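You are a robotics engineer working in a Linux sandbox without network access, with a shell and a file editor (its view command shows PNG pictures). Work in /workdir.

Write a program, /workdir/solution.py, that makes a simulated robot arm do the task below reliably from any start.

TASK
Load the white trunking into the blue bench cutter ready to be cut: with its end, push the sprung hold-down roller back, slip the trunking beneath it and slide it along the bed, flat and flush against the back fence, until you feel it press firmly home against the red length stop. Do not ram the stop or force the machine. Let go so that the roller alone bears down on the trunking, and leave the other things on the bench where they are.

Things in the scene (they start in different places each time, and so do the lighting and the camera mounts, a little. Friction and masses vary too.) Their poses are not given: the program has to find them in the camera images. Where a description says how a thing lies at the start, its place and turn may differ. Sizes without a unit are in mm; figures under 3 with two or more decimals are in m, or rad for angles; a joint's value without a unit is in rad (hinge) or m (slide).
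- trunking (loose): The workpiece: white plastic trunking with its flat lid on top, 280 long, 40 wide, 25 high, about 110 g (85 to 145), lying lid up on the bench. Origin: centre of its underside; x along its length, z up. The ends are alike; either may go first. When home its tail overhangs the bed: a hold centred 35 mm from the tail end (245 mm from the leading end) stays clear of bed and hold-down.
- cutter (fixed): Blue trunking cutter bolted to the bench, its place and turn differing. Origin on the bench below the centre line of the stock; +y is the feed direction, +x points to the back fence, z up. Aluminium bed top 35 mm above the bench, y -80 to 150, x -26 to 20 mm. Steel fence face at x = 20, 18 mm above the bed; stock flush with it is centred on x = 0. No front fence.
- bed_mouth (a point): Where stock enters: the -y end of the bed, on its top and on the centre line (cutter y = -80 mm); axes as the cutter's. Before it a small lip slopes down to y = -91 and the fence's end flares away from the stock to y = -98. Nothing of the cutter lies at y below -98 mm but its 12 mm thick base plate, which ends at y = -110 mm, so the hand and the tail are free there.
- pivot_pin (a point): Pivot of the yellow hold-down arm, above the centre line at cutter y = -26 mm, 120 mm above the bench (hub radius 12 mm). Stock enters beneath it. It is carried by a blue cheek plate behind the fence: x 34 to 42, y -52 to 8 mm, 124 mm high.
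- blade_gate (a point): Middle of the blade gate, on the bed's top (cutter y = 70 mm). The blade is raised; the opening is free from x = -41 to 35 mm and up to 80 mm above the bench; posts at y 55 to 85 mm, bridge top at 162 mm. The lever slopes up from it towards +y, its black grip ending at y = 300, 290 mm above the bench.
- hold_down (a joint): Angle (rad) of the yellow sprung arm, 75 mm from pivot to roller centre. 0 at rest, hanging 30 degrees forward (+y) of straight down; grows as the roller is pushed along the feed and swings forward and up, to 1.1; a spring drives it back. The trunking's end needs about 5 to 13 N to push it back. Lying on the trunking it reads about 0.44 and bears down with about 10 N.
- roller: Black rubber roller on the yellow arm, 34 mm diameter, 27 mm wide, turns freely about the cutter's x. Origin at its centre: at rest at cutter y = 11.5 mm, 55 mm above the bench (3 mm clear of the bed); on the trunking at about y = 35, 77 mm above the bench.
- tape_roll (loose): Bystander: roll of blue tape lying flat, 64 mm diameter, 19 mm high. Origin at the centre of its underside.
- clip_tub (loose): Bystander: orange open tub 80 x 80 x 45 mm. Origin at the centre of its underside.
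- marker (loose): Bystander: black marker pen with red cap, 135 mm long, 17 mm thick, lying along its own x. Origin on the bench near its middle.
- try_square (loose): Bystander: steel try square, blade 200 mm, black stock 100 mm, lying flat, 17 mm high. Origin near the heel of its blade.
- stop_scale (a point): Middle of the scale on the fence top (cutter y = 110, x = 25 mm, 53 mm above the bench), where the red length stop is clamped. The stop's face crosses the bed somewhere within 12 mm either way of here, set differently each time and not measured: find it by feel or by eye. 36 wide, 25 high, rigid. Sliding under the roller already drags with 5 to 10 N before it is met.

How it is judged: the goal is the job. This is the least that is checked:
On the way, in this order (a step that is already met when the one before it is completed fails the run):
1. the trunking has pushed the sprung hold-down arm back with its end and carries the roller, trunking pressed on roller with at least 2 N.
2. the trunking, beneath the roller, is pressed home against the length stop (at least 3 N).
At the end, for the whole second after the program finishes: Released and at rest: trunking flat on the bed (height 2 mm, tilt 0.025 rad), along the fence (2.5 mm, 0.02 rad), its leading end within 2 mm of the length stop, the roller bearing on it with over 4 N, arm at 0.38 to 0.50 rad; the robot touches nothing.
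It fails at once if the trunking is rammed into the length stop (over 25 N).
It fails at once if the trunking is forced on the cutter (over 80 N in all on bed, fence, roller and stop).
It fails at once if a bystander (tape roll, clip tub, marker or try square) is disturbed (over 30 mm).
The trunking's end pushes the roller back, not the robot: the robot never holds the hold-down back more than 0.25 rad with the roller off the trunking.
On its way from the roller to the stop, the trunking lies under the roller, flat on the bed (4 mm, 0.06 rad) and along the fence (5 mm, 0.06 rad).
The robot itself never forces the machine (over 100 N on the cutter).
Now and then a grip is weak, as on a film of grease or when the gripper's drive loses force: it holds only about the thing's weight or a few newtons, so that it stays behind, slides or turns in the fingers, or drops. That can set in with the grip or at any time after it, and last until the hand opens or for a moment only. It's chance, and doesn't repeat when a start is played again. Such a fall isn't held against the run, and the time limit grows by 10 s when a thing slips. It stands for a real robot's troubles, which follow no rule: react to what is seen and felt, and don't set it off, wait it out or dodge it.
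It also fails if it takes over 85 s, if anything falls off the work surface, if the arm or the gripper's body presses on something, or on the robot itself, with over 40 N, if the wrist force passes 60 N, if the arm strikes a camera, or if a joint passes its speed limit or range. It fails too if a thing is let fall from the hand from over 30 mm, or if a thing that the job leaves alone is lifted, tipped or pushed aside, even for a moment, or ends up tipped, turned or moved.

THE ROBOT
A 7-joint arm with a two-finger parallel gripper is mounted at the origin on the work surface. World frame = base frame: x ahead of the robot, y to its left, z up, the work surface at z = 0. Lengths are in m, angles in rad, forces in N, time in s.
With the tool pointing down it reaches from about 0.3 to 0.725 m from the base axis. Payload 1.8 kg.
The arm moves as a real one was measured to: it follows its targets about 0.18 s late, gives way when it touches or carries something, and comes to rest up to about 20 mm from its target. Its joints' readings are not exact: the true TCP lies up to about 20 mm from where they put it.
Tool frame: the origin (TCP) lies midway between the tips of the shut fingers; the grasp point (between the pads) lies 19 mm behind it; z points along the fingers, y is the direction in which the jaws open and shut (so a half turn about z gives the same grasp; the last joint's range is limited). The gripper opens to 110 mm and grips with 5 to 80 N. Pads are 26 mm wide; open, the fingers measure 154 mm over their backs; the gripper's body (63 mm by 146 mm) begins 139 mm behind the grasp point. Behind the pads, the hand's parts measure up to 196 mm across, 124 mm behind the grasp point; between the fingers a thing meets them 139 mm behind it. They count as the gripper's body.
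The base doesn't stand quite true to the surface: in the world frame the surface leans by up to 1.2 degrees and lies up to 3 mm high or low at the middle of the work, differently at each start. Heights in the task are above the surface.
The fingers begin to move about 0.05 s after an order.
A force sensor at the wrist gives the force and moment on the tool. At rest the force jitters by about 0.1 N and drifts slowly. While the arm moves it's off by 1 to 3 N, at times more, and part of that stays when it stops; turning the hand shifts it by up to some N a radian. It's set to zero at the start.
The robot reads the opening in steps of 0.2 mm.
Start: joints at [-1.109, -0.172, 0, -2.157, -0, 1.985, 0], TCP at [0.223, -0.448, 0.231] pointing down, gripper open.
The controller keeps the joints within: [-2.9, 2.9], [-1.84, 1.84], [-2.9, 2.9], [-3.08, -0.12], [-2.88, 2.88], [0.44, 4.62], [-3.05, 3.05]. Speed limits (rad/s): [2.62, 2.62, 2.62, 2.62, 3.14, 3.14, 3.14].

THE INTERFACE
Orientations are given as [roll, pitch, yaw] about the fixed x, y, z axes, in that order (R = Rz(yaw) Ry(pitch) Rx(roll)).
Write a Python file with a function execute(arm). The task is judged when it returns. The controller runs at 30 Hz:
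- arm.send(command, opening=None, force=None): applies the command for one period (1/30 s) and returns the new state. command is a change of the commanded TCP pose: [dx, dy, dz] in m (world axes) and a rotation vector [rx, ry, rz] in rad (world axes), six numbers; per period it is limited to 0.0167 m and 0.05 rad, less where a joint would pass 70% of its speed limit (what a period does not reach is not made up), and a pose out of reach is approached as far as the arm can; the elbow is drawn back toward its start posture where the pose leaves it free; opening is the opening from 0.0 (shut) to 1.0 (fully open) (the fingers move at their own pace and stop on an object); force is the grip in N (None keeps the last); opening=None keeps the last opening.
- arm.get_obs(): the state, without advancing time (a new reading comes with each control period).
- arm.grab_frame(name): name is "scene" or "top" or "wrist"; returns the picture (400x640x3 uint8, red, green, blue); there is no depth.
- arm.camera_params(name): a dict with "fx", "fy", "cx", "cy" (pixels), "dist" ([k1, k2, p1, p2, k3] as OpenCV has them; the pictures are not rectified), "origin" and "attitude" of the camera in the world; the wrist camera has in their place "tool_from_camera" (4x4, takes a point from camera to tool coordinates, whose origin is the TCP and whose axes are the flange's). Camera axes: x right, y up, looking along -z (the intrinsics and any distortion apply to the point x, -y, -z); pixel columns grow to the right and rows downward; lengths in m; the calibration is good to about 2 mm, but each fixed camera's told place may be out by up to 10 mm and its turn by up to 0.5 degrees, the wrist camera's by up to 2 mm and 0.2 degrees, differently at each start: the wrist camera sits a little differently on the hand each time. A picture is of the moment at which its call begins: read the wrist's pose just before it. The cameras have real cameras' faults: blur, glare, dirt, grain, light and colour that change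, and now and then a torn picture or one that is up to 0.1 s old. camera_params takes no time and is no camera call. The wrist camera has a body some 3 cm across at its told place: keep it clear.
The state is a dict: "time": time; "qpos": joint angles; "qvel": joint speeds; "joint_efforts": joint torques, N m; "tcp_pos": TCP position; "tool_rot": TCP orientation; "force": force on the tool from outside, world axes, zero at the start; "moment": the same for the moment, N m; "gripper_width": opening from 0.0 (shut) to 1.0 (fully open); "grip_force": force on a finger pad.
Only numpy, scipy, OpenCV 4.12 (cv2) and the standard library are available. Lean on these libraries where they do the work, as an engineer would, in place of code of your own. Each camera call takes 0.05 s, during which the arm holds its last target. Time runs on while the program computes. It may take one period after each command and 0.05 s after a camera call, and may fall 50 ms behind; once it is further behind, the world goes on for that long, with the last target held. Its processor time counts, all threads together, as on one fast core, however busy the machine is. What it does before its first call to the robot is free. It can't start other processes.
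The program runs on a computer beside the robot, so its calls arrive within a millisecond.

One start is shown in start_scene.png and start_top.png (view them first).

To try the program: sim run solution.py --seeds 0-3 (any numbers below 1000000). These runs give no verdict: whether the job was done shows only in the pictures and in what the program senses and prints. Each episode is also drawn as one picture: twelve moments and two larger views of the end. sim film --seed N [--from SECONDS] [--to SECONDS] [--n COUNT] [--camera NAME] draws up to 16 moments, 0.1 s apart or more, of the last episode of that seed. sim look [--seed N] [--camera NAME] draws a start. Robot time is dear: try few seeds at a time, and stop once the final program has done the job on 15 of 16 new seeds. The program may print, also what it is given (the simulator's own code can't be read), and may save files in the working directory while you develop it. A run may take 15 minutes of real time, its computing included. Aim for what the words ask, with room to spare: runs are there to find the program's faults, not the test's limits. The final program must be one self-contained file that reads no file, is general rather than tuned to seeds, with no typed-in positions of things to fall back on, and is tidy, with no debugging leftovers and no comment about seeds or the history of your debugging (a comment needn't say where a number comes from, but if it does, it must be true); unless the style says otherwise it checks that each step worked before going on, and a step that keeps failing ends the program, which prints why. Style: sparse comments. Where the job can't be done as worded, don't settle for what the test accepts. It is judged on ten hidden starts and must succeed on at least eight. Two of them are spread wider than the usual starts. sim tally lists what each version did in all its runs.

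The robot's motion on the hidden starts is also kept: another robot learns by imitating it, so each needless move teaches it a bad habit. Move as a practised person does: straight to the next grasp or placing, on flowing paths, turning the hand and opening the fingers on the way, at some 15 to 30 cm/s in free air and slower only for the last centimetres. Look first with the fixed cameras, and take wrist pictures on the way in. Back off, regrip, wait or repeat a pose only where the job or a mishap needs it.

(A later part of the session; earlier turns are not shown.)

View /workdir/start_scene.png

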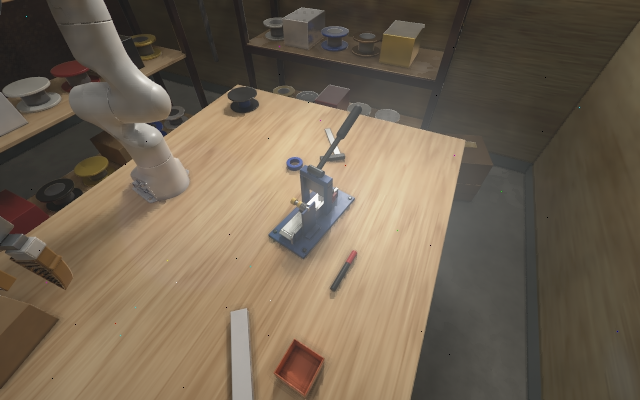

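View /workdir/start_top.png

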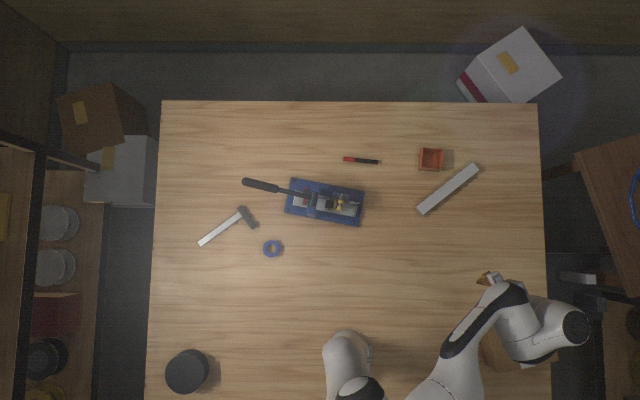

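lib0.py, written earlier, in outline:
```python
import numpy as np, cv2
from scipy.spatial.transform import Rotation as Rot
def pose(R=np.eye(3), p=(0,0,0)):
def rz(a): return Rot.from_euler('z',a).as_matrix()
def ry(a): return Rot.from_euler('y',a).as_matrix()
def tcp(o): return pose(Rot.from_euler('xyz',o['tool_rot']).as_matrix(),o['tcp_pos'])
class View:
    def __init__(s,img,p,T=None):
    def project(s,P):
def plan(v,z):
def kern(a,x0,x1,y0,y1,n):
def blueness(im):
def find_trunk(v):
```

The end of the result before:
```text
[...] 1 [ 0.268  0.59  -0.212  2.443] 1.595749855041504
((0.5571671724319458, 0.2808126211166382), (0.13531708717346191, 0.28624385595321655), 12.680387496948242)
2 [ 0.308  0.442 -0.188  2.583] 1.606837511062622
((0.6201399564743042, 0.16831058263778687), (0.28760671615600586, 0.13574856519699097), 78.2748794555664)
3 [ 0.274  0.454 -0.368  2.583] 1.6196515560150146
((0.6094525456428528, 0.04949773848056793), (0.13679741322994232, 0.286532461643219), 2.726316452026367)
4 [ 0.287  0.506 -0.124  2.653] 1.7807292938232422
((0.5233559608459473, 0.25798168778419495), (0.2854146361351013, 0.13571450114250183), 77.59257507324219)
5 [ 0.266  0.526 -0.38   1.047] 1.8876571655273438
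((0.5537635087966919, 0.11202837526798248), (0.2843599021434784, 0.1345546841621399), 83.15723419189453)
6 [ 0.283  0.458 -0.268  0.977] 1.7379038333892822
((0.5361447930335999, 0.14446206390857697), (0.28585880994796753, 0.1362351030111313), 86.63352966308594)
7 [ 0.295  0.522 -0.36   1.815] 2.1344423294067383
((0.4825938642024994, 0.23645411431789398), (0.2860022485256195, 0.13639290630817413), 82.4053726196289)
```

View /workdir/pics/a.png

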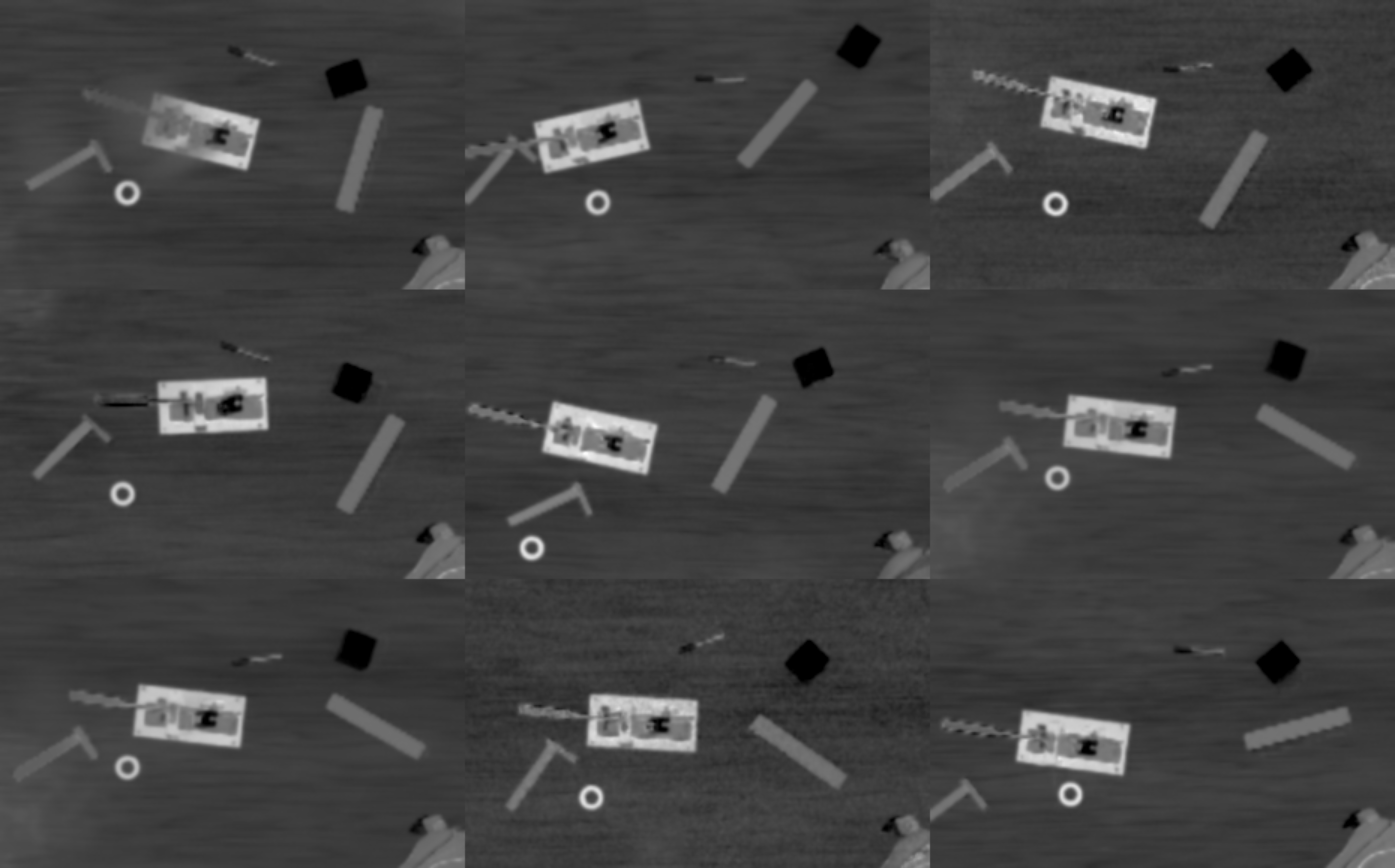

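```bash
cd /workdir; cat lib0.py > survey.py; cat >> survey.py <<'E'
import pickle
def execute(arm):
    L=[];F=[]
    S={'o':arm.get_obs()}; S['cmd']=tcp(S['o']); S['cmd'][2,3]+=.003; S['cmd'][:3,:3]=rz(-1.109)@np.diag([1,-1,-1.])
    def send(T,op=None,f=None):
        c=S['cmd']; d=np.r_[T[:3,3]-c[:3,3],Rot.from_matrix(T[:3,:3]@c[:3,:3].T).as_rotvec()]
        S['o']=arm.send(d,op,f); S['cmd']=T.copy(); L.append((S['o'],T.copy()))
    def move(T,dur,op=None):
        A=S['cmd'].copy(); rv=Rot.from_matrix(T[:3,:3]@A[:3,:3].T).as_rotvec(); n=int(dur*30)
        for i in range(1,n+1):
            u=i/n; u=u*u*(3-2*u)
            send(pose(Rot.from_rotvec(rv*u).as_matrix()@A[:3,:3],A[:3,3]+(T[:3,3]-A[:3,3])*u),op)
    def hold(n):
        for i in range(n): send(S['cmd'])
    def snap(tag,cams=('wrist',)):
        for c in cams:
            o=arm.get_obs(); F.append((tag,c,arm.grab_frame(c),arm.camera_params(c),tcp(o),o['time']))
    def hand(yaw,tilt,p): return pose(rz(yaw)@ry(-tilt)@np.diag([1,-1,-1.]),p)
    snap('start',('top','scene'))
    v=View(F[0][2],F[0][3]); tr=find_trunk(v); (cx,cy),(w,h),a=find_cutter(v)[0]
    a=np.radians(a)+(np.pi/2 if w<h else 0); 
    if np.sin(a)<0: a+=np.pi
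    a=(a+np.pi)%(2*np.pi)-np.pi
    C=pose(rz(a-np.pi/2),(cx,cy,0))@pose(p=(0,-.033,0))
    W=lambda *p:(C@np.r_[p,1])[:3]
    yaw=(tr[3]+1.1)%np.pi-1.1; d=np.array([np.cos(yaw),np.sin(yaw),0]); g=np.array([tr[1],tr[2],0])-.105*d
    move(hand(yaw,.45,g+[0,0,.13]),2,.7); hold(15); snap('t1',('wrist','top','scene'))
    move(hand(yaw,.45,g+[0,0,.06]),1); hold(15); snap('t2')
    move(hand(a,.45,W(0,-.36,.10)),3,.36); hold(15); snap('c1',('wrist','top','scene'))
    move(hand(a,.45,W(0,-.28,.05)),1); hold(15); snap('c2')
    move(hand(a,.45,W(0,-.21,.05)),1); hold(15); snap('c3')
    move(hand(a,.45,W(0,-.15,.05)),1); hold(15); snap('c4',('wrist','top','scene'))
    move(hand(a,.45,W(0,-.15,.15)),1,1); hold(15); snap('c5')
    move(hand(a,.2,W(-.12,-.10,.08)),1.5); hold(15); snap('c6')
    move(hand(a-1,.5,W(-.15,-.03,.10)),1.8); hold(15); snap('c7')
    move(hand(a-1.5,.4,W(-.14,.08,.11)),1.5); hold(15); snap('c8')
    move(hand(a,.3,W(0,-.2,.17)),2.5); 
    move(hand(a+.3,.3,W(.09,-.14,.10)),1.5); hold(15); snap('c9')
    pickle.dump((L,F,C),open('/workdir/d/survey.pkl','wb'))
E
sim run survey.py --seeds 3; cat > v2.py <<'E'
from lib0 import *; import pickle
L,F,C=pickle.load(open('d/survey.pkl','rb'))
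ims=[f[2][:,:,::-1] for f in F if f[1]=='wrist']; ims.append(F[-7][2][:,:,::-1])
cv2.imwrite('pics/a.png',np.vstack([np.hstack(ims[i:i+3]) for i in range(0,12,3)]))
for o,T in L[::8]:
    M=tcp(o); print('%.2f'%o['time'],np.round(T[:3,3]*1e3),np.round((M[:3,3]-T[:3,3])*1e3,1),np.round(Rot.from_matrix(M[:3,:3]@T[:3,:3].T).as_rotvec()*1e3),o['force'].round(1),o['moment'].round(2),o['qpos'].round(1),round(o['gripper_width'],2))
E
python3 v2.py; python3 -c "import matplotlib"
```

View /workdir/pics/a.png

```text
seed 3: ran (26.87 s, 0.32 s of it while the program computed)
  peaks (forces smoothed over 0.04 s; joint_speed as a share of its limit): {'wrist_N': 3.87, 'joint_speed': 0.5}
seed 3 drawn, picture: /workdir/pics/film_9_3.png
1 run
0.45 [ 223. -447.  231.] [-0.1 -0.1 -2.9] [ 5.  3. -0.] [-0.1  0.  -0. ] [ 0. -0.  0.] [-1.1 -0.2 -0.  -2.2  0.   2.   0. ] 1.0
0.72 [ 231. -439.  225.] [-8.2 -7.6  2.7] [ 26.  22. -32.] [-0.5 -0.1  0.2] [-0.01  0.06 -0.  ] [-1.1 -0.2  0.  -2.2  0.   2.   0. ] 0.7
0.98 [ 250. -421.  211.] [-14.2 -21.1   5.1] [ 48.  50. -63.] [-0.  -0.5 -0.2] [-0.02  0.05 -0.  ] [-1.1 -0.2  0.  -2.2  0.   2.  -0. ] 0.7
1.25 [ 276. -397.  193.] [-14.8 -26.1   6.3] [ 61.  61. -78.] [-0.4 -0.5  0.2] [ 0.11  0.14 -0.01] [-1.1 -0.2  0.  -2.3  0.   2.2 -0.1] 0.7
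1.52 [ 304. -370.  173.] [-14.9 -25.7   7.7] [ 64.  62. -82.] [-0.5 -0.5 -0.5] [0.26 0.29 0.02] [-1.  -0.3  0.  -2.5  0.1  2.3 -0.1] 0.7
1.78 [ 331. -344.  154.] [-13.8 -22.    6. ] [ 60.  58. -77.] [-0.   0.1 -0.5] [0.42 0.47 0.01] [-0.9 -0.4  0.  -2.6  0.1  2.5 -0.2] 0.7
2.05 [ 352. -324.  139.] [-10.3 -15.5   2.4] [ 49.  50. -61.] [-1.   0.3 -0.4] [0.53 0.65 0.04] [-0.8 -0.4  0.  -2.8  0.2  2.7 -0.3] 0.7
2.32 [ 364. -313.  131.] [-4.8 -6.4 -2.3] [ 31.  36. -34.] [ 0.2  0.1 -0.7] [0.58 0.77 0.04] [-0.8 -0.4  0.  -2.8  0.2  2.8 -0.3] 0.7
2.58 [ 365. -312.  130.] [-0.8  0.8 -6.5] [17. 24. -9.] [-0.3  0.3 -0.7] [0.6  0.83 0.03] [-0.7 -0.4  0.  -2.9  0.2  2.9 -0.4] 0.7
2.85 [ 365. -312.  130.] [-1.2 -0.1 -6.4] [16. 23. -8.] [-0.2 -0.1 -0.2] [0.54 0.82 0.02] [-0.7 -0.4  0.  -2.9  0.2  2.9 -0.4] 0.7
3.27 [ 365. -312.  123.] [-0.9 -0.1  1. ] [15. 21. -7.] [-0.1 -0.2 -0.1] [0.56 0.81 0.01] [-0.7 -0.4  0.  -2.9  0.2  2.9 -0.4] 0.7
3.53 [ 365. -312.   98.] [-0.6  0.8 18.5] [10. 10. -6.] [-0.5  0.3  0.3] [0.53 0.82 0.01] [-0.7 -0.4 -0.  -2.9  0.3  2.9 -0.4] 0.7
3.80 [ 365. -312.   72.] [-0.5  3.1 19.5] [12.  2. -4.] [-0.1  0.7 -0.4] [0.58 0.87 0.01] [-0.6 -0.3 -0.1 -2.9  0.3  3.  -0.4] 0.7
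4.07 [ 365. -312.   60.] [-1.6  4.5  4.7] [17.  5. -3.] [-0.2 -0.3 -0.5] [0.56 0.89 0.  ] [-0.4 -0.2 -0.2 -2.9  0.4  3.1 -0.5] 0.7
4.33 [ 365. -312.   60.] [-4.2  6.  -6.9] [18. 16. -2.] [-0.6 -0.  -0.7] [0.57 0.86 0.01] [-0.3 -0.2 -0.3 -2.9  0.5  3.2 -0.6] 0.7
4.65 [ 365. -312.   60.] [-4.   4.9 -6.2] [17. 14. -4.] [-0.5  0.1 -0.1] [0.55 0.84 0.01] [-0.3 -0.2 -0.3 -2.9  0.5  3.2 -0.6] 0.7
4.92 [ 372. -313.   61.] [-9.9  5.5 -6.9] [ 13.  14. -50.] [-0.6  0.4 -0.7] [0.54 0.85 0.01] [-0.3 -0.2 -0.3 -2.9  0.5  3.2 -0.6] 0.36
5.18 [ 390. -315.   64.] [-17.7   2.5  -5.7] [  -6.    7. -109.] [-0.8 -0.1 -0.3] [ 0.49  0.94 -0.  ] [-0.1 -0.2 -0.5 -2.9  0.5  3.2 -0.7] 0.36
5.45 [ 415. -318.   68.] [-24.1   5.7  -6. ] [   0.    3. -152.] [-0.4  0.1 -0. ] [0.35 1.01 0.01] [ 0.1 -0.2 -0.7 -2.8  0.6  3.1 -1. ] 0.36
5.72 [ 445. -322.   72.] [-27.9  10.5  -3.4] [  16.   -8. -180.] [-1.6  0.8  0.4] [0.08 1.18 0.01] [ 0.2 -0.1 -0.9 -2.7  0.8  2.9 -1.4] 0.36
5.98 [ 479. -326.   77.] [-28.2  12.1   2.4] [  16.  -15. -199.] [-1.3  0.3 -0.1] [-0.18  1.11 -0.  ] [ 0.1  0.  -0.8 -2.5  0.8  2.6 -1.6] 0.36
6.25 [ 514. -330.   83.] [-28.3  10.5   4.8] [   9.  -14. -213.] [-1.4  0.4  0.1] [-0.44  1.05  0.  ] [-0.1  0.2 -0.7 -2.3  0.9  2.4 -1.9] 0.36
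6.52 [ 548. -334.   88.] [-25.2  11.3   2.6] [   7.  -14. -213.] [-1.5 -0.6 -0.7] [-0.73  0.89 -0.01] [-0.2  0.3 -0.6 -2.   0.8  2.2 -2. ] 0.36
6.78 [ 578. -337.   92.] [-23.   12.    0.2] [   4.   -8. -195.] [-0.2 -0.2 -0.7] [-0.89  0.65 -0.02] [-0.3  0.5 -0.5 -1.7  0.7  2.  -2.1] 0.36
7.05 [ 603. -340.   96.] [-19.3  12.9  -0.7] [   4.   -3. -163.] [-0.3 -0.5 -0.2] [-1.03  0.42 -0.01] [-0.5  0.7 -0.3 -1.4  0.6  1.8 -2.2] 0.36
7.32 [ 621. -342.   99.] [-14.   13.8  -0.2] [   8.    4. -116.] [-0.8 -0.9 -0. ] [-1.08  0.16 -0.05] [-0.5  0.8 -0.2 -1.1  0.5  1.6 -2.3] 0.36
7.58 [ 628. -343.  100.] [-25.9  22.8 -21.9] [ 52.  63. -57.] [-2.7 -0.1 -3.8] [-1.2   0.31  0.17] [-0.6  1.  -0.2 -0.8  0.5  1.4 -2.3] 0.36
7.85 [ 628. -343.  100.] [ -3.7   9.5 -15.8] [ 6.  3. -5.] [-0.7 -1.2  0.2] [-1.06 -0.07 -0.05] [-0.7  1.1 -0.  -0.6  0.4  1.4 -2.3] 0.36
8.12 [ 628. -343.  100.] [-2.7  3.1 -5.7] [ -5. -12.  -2.] [-1.1 -1.1 -0.1] [-1.07  0.07  0.01] [-0.7  1.1  0.  -0.5  0.3  1.4 -2.3] 0.36
8.53 [ 627. -329.   91.] [-1.5 -9.7 -1. ] [ -2. -11.  -3.] [-1.2 -1.1  0.2] [-1.04  0.1   0.02] [-0.7  1.1  0.1 -0.5  0.3  1.4 -2.3] 0.36
8.80 [ 626. -299.   73.] [  8.6 -26.5   0. ] [  3. -19. -23.] [-1.2 -1.3 -0.5] [-1.18  0.07 -0.  ] [-0.7  1.   0.1 -0.8  0.3  1.5 -2.3] 0.36
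9.07 [ 625. -271.   55.] [  9.4 -20.9   0.4] [  8. -10. -19.] [-0.3 -0.1 -0.4] [-1.08  0.05 -0.02] [-0.7  0.9  0.1 -1.   0.3  1.7 -2.3] 0.36
9.33 [ 624. -263.   50.] [ 4.8 -3.1 -7.3] [  8.  -2. -12.] [-0.7 -1.6  1.6] [-0.98 -0.13 -0.1 ] [-0.7  0.9  0.1 -1.2  0.3  1.7 -2.3] 0.36
9.60 [ 624. -263.   50.] [-0.2  1.8 -7. ] [  8.   3. -12.] [-0.6 -1.3  0.9] [-1.09 -0.11 -0.08] [-0.7  0.8  0.1 -1.2  0.3  1.8 -2.3] 0.36
9.92 [ 624. -261.   50.] [-0.3  0.  -6.9] [  7.   3. -12.] [-0.4 -1.3  0.6] [-1.11 -0.13 -0.1 ] [-0.7  0.8  0.1 -1.2  0.3  1.8 -2.3] 0.36
10.18 [ 623. -242.   50.] [  1.  -16.1  -7. ] [  6.  -0. -12.] [-0.8 -2.4  1.1] [-1.23 -0.05 -0.06] [-0.7  0.8  0.1 -1.2  0.3  1.8 -2.3] 0.36
10.45 [ 622. -215.   50.] [  2.7 -23.2  -7.2] [ 9. -7. -1.] [-1.4 -2.3  1.3] [-1.21 -0.04 -0.06] [-0.6  0.8  0.1 -1.3  0.3  1.8 -2.3] 0.36
10.72 [ 621. -195.   50.] [  1.6 -15.6  -7. ] [ 3. -2.  8.] [-0.4 -1.4  0.9] [-1.09 -0.02 -0.06] [-0.6  0.7  0.2 -1.4  0.3  1.9 -2.2] 0.36
10.98 [ 621. -193.   50.] [-1.9 -2.1 -6.8] [ 1.  2. 12.] [-0.5 -1.1  0.7] [-1.06 -0.08 -0.05] [-0.6  0.7  0.2 -1.4  0.3  1.9 -2.2] 0.36
11.25 [ 621. -193.   50.] [-3.  -1.2 -6.8] [ 1.  2. 11.] [-0.7 -1.5  1.1] [-1.1  -0.08 -0.06] [-0.6  0.7  0.2 -1.5  0.3  1.9 -2.2] 0.36
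11.57 [ 621. -187.   50.] [-2.7 -7.3 -6.9] [ 1.  2. 10.] [-0.8 -1.8  1.2] [-1.13 -0.08 -0.05] [-0.6  0.7  0.2 -1.5  0.3  1.9 -2.2] 0.36
11.83 [ 620. -166.   50.] [ -1.7 -20.9  -7. ] [ 3. -0.  7.] [-1.  -2.5  1.3] [-1.23 -0.01 -0.04] [-0.6  0.7  0.2 -1.5  0.3  1.9 -2.2] 0.36
12.10 [ 619. -144.   50.] [  0.3 -19.2  -6.8] [4. 0. 8.] [-1.  -2.   1.8] [-1.13 -0.01 -0.02] [-0.6  0.7  0.2 -1.5  0.3  1.9 -2.2] 0.36
12.37 [ 618. -133.   50.] [-0.7 -7.4 -6.6] [ 4.  2. 11.] [-1.  -1.4  1.2] [-1.07 -0.04 -0.02] [-0.6  0.6  0.2 -1.6  0.3  2.  -2.2] 0.36
12.63 [ 618. -133.   50.] [-2.9 -1.2 -6.5] [ 4.  3. 11.] [-0.6 -1.4  0.9] [-1.11 -0.07 -0.07] [-0.6  0.6  0.2 -1.6  0.3  2.  -2.2] 0.36
13.05 [ 618. -133.   50.] [-2.9 -1.1 -6.8] [ 4.  3. 10.] [-0.8 -1.7  1. ] [-1.15 -0.02 -0.02] [-0.6  0.6  0.2 -1.6  0.3  2.  -2.2] 0.36
13.32 [ 618. -133.   72.] [ -2.8  -0.3 -25.1] [4. 1. 8.] [-1.5 -1.  -0.3] [-1.1   0.08  0.03] [-0.6  0.6  0.2 -1.6  0.3  2.  -2.2] 0.97
13.58 [ 618. -133.  110.] [  0.3  -1.9 -43.9] [-5. -9.  2.] [-1.2 -1.  -2.2] [-1.13  0.   -0.01] [-0.6  0.6  0.2 -1.6  0.3  2.  -2.2] 1.0
13.85 [ 618. -133.  143.] [ -1.5   0.6 -34.5] [ -8. -10.   2.] [-1.1 -1.4 -0.4] [-1.03  0.04 -0.01] [-0.6  0.5  0.2 -1.6  0.3  1.9 -2.2] 1.0
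14.12 [ 618. -133.  150.] [ -1.6   1.1 -12.4] [-12. -14.   2.] [-1.4 -0.4  0.5] [-0.98  0.04 -0.02] [-0.6  0.5  0.2 -1.6  0.3  1.9 -2.1] 1.0
14.38 [ 618. -133.  150.] [ -2.3   0.1 -10.2] [-13. -14.   1.] [-0.9 -0.7 -0.2] [-1.03  0.03  0.  ] [-0.6  0.5  0.2 -1.6  0.3  1.9 -2.1] 1.0
14.70 [ 615. -132.  148.] [ 0.1 -1.3 -8.7] [ -8. -13.   0.] [-1.1 -0.5 -0.6] [-1.05  0.05 -0.02] [-0.6  0.5  0.2 -1.6  0.3  1.9 -2.1] 1.0
14.97 [ 597. -126.  138.] [14.6 -5.3 -0.8] [33. -3.  3.] [-0.9 -0.7 -0.2] [-1.06 -0.01 -0.02] [-0.6  0.5  0.2 -1.6  0.3  1.9 -2.1] 1.0
15.23 [ 567. -115.  121.] [27.6 -4.2  2.1] [71.  5. -1.] [-1.3 -1.3 -0.4] [-1.   -0.06 -0.04] [-0.5  0.4  0.2 -1.7  0.3  1.9 -2.1] 1.0
15.50 [ 535. -103.  102.] [30.6 -1.7  3.1] [78.  5.  4.] [-0.2 -0.4 -0.1] [-0.87  0.01 -0.01] [-0.5  0.3  0.2 -1.9  0.3  2.  -2.1] 1.0
15.77 [509. -94.  87.] [22.8  1.2  0.6] [68.  9.  4.] [-1.1 -0.6 -0.9] [-0.75  0.03  0.01] [-0.5  0.2  0.2 -2.1  0.3  2.2 -2.1] 1.0
16.03 [496. -89.  80.] [ 8.   5.9 -5.2] [45. 11.  4.] [-1.7 -0.8 -1.1] [-0.61  0.06  0.02] [-0.5  0.1  0.2 -2.2  0.3  2.2 -2.1] 1.0
16.30 [496. -89.  80.] [-3.2  8.6 -8. ] [29. 11.  3.] [-1.1 -0.5 -0. ] [-0.57  0.03  0.  ] [-0.4  0.1  0.2 -2.3  0.3  2.3 -2.1] 1.0
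16.57 [496. -89.  80.] [-3.6  6.6 -7.3] [27. 10.  0.] [-0.8 -0.6 -0.3] [-0.6  -0.01  0.02] [-0.4  0.1  0.1 -2.3  0.3  2.3 -2.1] 1.0
16.88 [494. -85.  81.] [-1.7  2.  -8.9] [ 9. 18. 51.] [-0.8 -0.4 -0.5] [-0.55 -0.   -0.01] [-0.4  0.1  0.1 -2.3  0.3  2.3 -2.1] 1.0
17.15 [489. -75.  84.] [  1.9  -5.1 -12.4] [-17.  30. 118.] [-0.4 -0.3 -0.7] [-0.63  0.05 -0.02] [-0.4  0.1  0.1 -2.3  0.3  2.3 -2. ] 1.0
17.42 [482. -61.  88.] [  5.3  -7.3 -13.7] [-26.  34. 154.] [-0.7 -1.3 -0.7] [-0.71  0.21  0.01] [-0.4  0.   0.1 -2.4  0.4  2.4 -2. ] 1.0
17.68 [475. -45.  93.] [  6.6  -7.2 -13.9] [-30.  34. 163.] [-0.2 -0.6  0.2] [-0.74  0.43 -0.01] [-0.4 -0.1  0.1 -2.5  0.6  2.4 -1.9] 1.0
17.95 [468. -32.  97.] [  5.7  -5.1 -13.6] [-28.  32. 145.] [-1.3 -0.4 -0.6] [-0.74  0.65 -0.01] [-0.3 -0.2  0.1 -2.6  0.7  2.5 -1.8] 1.0
18.22 [464. -23.  99.] [  2.3  -1.2 -12.6] [-21.  29. 100.] [-0.5 -0.5 -0. ] [-0.67  0.85  0.01] [-0.3 -0.2  0.1 -2.7  0.8  2.6 -1.7] 1.0
18.48 [463. -21. 100.] [ -3.    3.8 -10.4] [-6. 21. 33.] [-1.1  0.3 -0.2] [-0.62  0.93  0.01] [-0.3 -0.3  0.1 -2.8  0.9  2.7 -1.6] 1.0
18.75 [463. -21. 100.] [-5.1  3.8 -8.8] [-0. 18. 14.] [-0.9 -0.  -0.5] [-0.62  0.94 -0.  ] [-0.2 -0.3  0.1 -2.8  0.9  2.7 -1.6] 1.0
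19.07 [463. -19. 100.] [-4.6  2.  -8.4] [ 3. 15. 16.] [-0.7 -0.2 -0.4] [-0.63  0.94 -0.01] [-0.2 -0.3  0.1 -2.8  0.9  2.7 -1.6] 1.0
19.33 [463.  -4. 102.] [ -3.9  -9.9 -10.1] [11.  8. 54.] [-0.9 -1.  -0.3] [-0.72  0.95 -0.04] [-0.2 -0.3  0.1 -2.8  0.9  2.7 -1.5] 1.0
19.60 [464.  22. 104.] [ -1.9 -14.6 -11.5] [19.  5. 79.] [-0.6 -0.6 -0.2] [-0.57  0.94 -0.02] [-0.2 -0.3  0.1 -2.8  0.9  2.8 -1.4] 1.0
19.87 [466.  51. 106.] [ -2.1  -9.1 -10.8] [22.  5. 90.] [-0.4 -0.1 -0.2] [-0.38  0.93 -0.03] [-0.2 -0.3  0.3 -2.8  0.9  2.8 -1. ] 1.0
20.13 [467.  76. 109.] [ -5.   -0.1 -10. ] [24. 10. 79.] [-0.6  0.2 -0.4] [-0.15  0.92  0.03] [-0.2 -0.4  0.5 -2.9  0.8  2.9 -0.7] 1.0
20.40 [467.  89. 110.] [ -8.6   3.4 -10.4] [11. 11. 39.] [-1.   0.3 -0.6] [-0.04  0.89  0.02] [-0.3 -0.4  0.6 -2.9  0.7  2.9 -0.4] 1.0
20.67 [467.  90. 110.] [-8.7  7.5 -9.1] [ 4. 10.  4.] [-0.6 -0.2 -0.1] [-0.03  0.88  0.01] [-0.3 -0.4  0.7 -2.9  0.6  2.9 -0.3] 1.0
20.93 [467.  90. 110.] [-8.   5.1 -8.6] [-1. 11. -0.] [-0.3  0.2  0. ] [-0.01  0.89  0.  ] [-0.3 -0.4  0.7 -2.9  0.6  2.9 -0.3] 1.0
21.25 [471.  83. 111.] [-10.    7.   -8.2] [ -4.   7. -38.] [-0.7  0.3 -0.4] [ 0.01  0.93 -0.01] [-0.3 -0.4  0.6 -2.9  0.6  2.9 -0.3] 1.0
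21.52 [483.  61. 116.] [-16.8  17.1  -7. ] [  -2.   -8. -113.] [-0.8  1.3 -0.2] [0.03 0.98 0.05] [-0.3 -0.4  0.5 -2.9  0.5  2.9 -0.4] 1.0
21.78 [502.  28. 123.] [-22.2  21.5  -7.7] [  -2.  -16. -157.] [-0.7  0.6 -0.6] [-0.12  0.93  0.02] [-0.2 -0.4  0.4 -2.8  0.5  2.8 -0.6] 1.0
22.05 [524. -12. 132.] [-26.8  26.9  -8.6] [   3.  -15. -184.] [-0.3  0.6 -1.2] [-0.31  0.84  0.01] [-0.2 -0.3  0.2 -2.7  0.5  2.7 -0.9] 1.0
22.32 [548. -55. 142.] [-29.7  32.2  -7.6] [   9.  -18. -196.] [-2.   0.3 -0.5] [-0.49  0.75 -0.01] [-0.2 -0.2  0.  -2.6  0.5  2.6 -1.3] 1.0
22.58 [572. -97. 151.] [-29.2  36.3  -6.3] [  12.  -21. -192.] [-0.9 -0.7  0.3] [-0.62  0.58  0.  ] [-0.2 -0.1 -0.1 -2.3  0.5  2.4 -1.5] 1.0
22.85 [ 594. -135.  159.] [-26.6  33.2  -6.2] [  10.  -21. -175.] [-0.3 -0.9 -0.4] [-0.73  0.41 -0.  ] [-0.2  0.1 -0.1 -2.1  0.4  2.2 -1.8] 1.0
23.12 [ 610. -165.  166.] [-22.1  26.6  -6.9] [   7.  -18. -143.] [-0.5 -0.5 -0.4] [-0.73  0.24 -0.02] [-0.3  0.2 -0.1 -1.9  0.4  2.  -1.9] 1.0
23.38 [ 619. -181.  170.] [-15.2  16.6  -7.4] [  2. -14. -95.] [-0.2 -0.9 -0.2] [-0.79  0.1  -0.03] [-0.3  0.3 -0.1 -1.7  0.3  1.9 -2.1] 1.0
23.65 [ 622. -182.  168.] [-7.9  5.1 -6.2] [ -1. -11. -51.] [-0.3 -0.8 -0. ] [-0.78  0.03 -0.03] [-0.4  0.4 -0.1 -1.6  0.3  1.9 -2.1] 1.0
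23.92 [ 636. -172.  158.] [-15.   -1.7   1.5] [ -2. -11. -70.] [-1.1 -0.5  0.2] [-0.78  0.11  0.01] [-0.4  0.4 -0.  -1.6  0.3  1.9 -2.1] 1.0
24.18 [ 657. -156.  141.] [-21.9  -3.3   7.4] [ -1. -12. -87.] [-0.9 -0.4 -0.1] [-0.73  0.04  0.01] [-0.4  0.5 -0.  -1.5  0.3  1.8 -2.1] 1.0
24.45 [ 680. -140.  122.] [-24.5  -4.2   7.6] [  4. -10. -91.] [-0.9 -1.2 -0. ] [-0.75 -0.04  0.  ] [-0.4  0.6  0.  -1.4  0.3  1.8 -2.2] 1.0
24.72 [ 698. -126.  107.] [-21.8  -1.3   4.2] [  5.  -7. -80.] [-0.2 -0.9 -0.2] [-0.73 -0.11 -0.03] [-0.3  0.7  0.1 -1.3  0.2  1.8 -2.2] 1.0
24.98 [ 707. -119.  100.] [-13.6   4.1  -2.7] [  5.  -6. -54.] [-0.6  0.5 -0.7] [-0.74 -0.2  -0.02] [-0.3  0.8  0.1 -1.2  0.2  1.8 -2.2] 1.0
25.25 [ 707. -119.  100.] [-5.8  6.2 -8.6] [  5.  -7. -37.] [-0.3 -0.5 -0.7] [-0.73 -0.19  0.  ] [-0.3  0.8  0.1 -1.1  0.2  1.8 -2.2] 1.0
25.52 [ 707. -119.  100.] [-4.6  4.9 -7.1] [  2.  -8. -35.] [-0.8 -0.7 -0.3] [-0.72 -0.17 -0.  ] [-0.3  0.8  0.1 -1.1  0.2  1.7 -2.2] 1.0
Traceback (most recent call last):
  File "<string>", line 1, in <module>
    import matplotlib
ModuleNotFoundError: No module named 'matplotlib'
```

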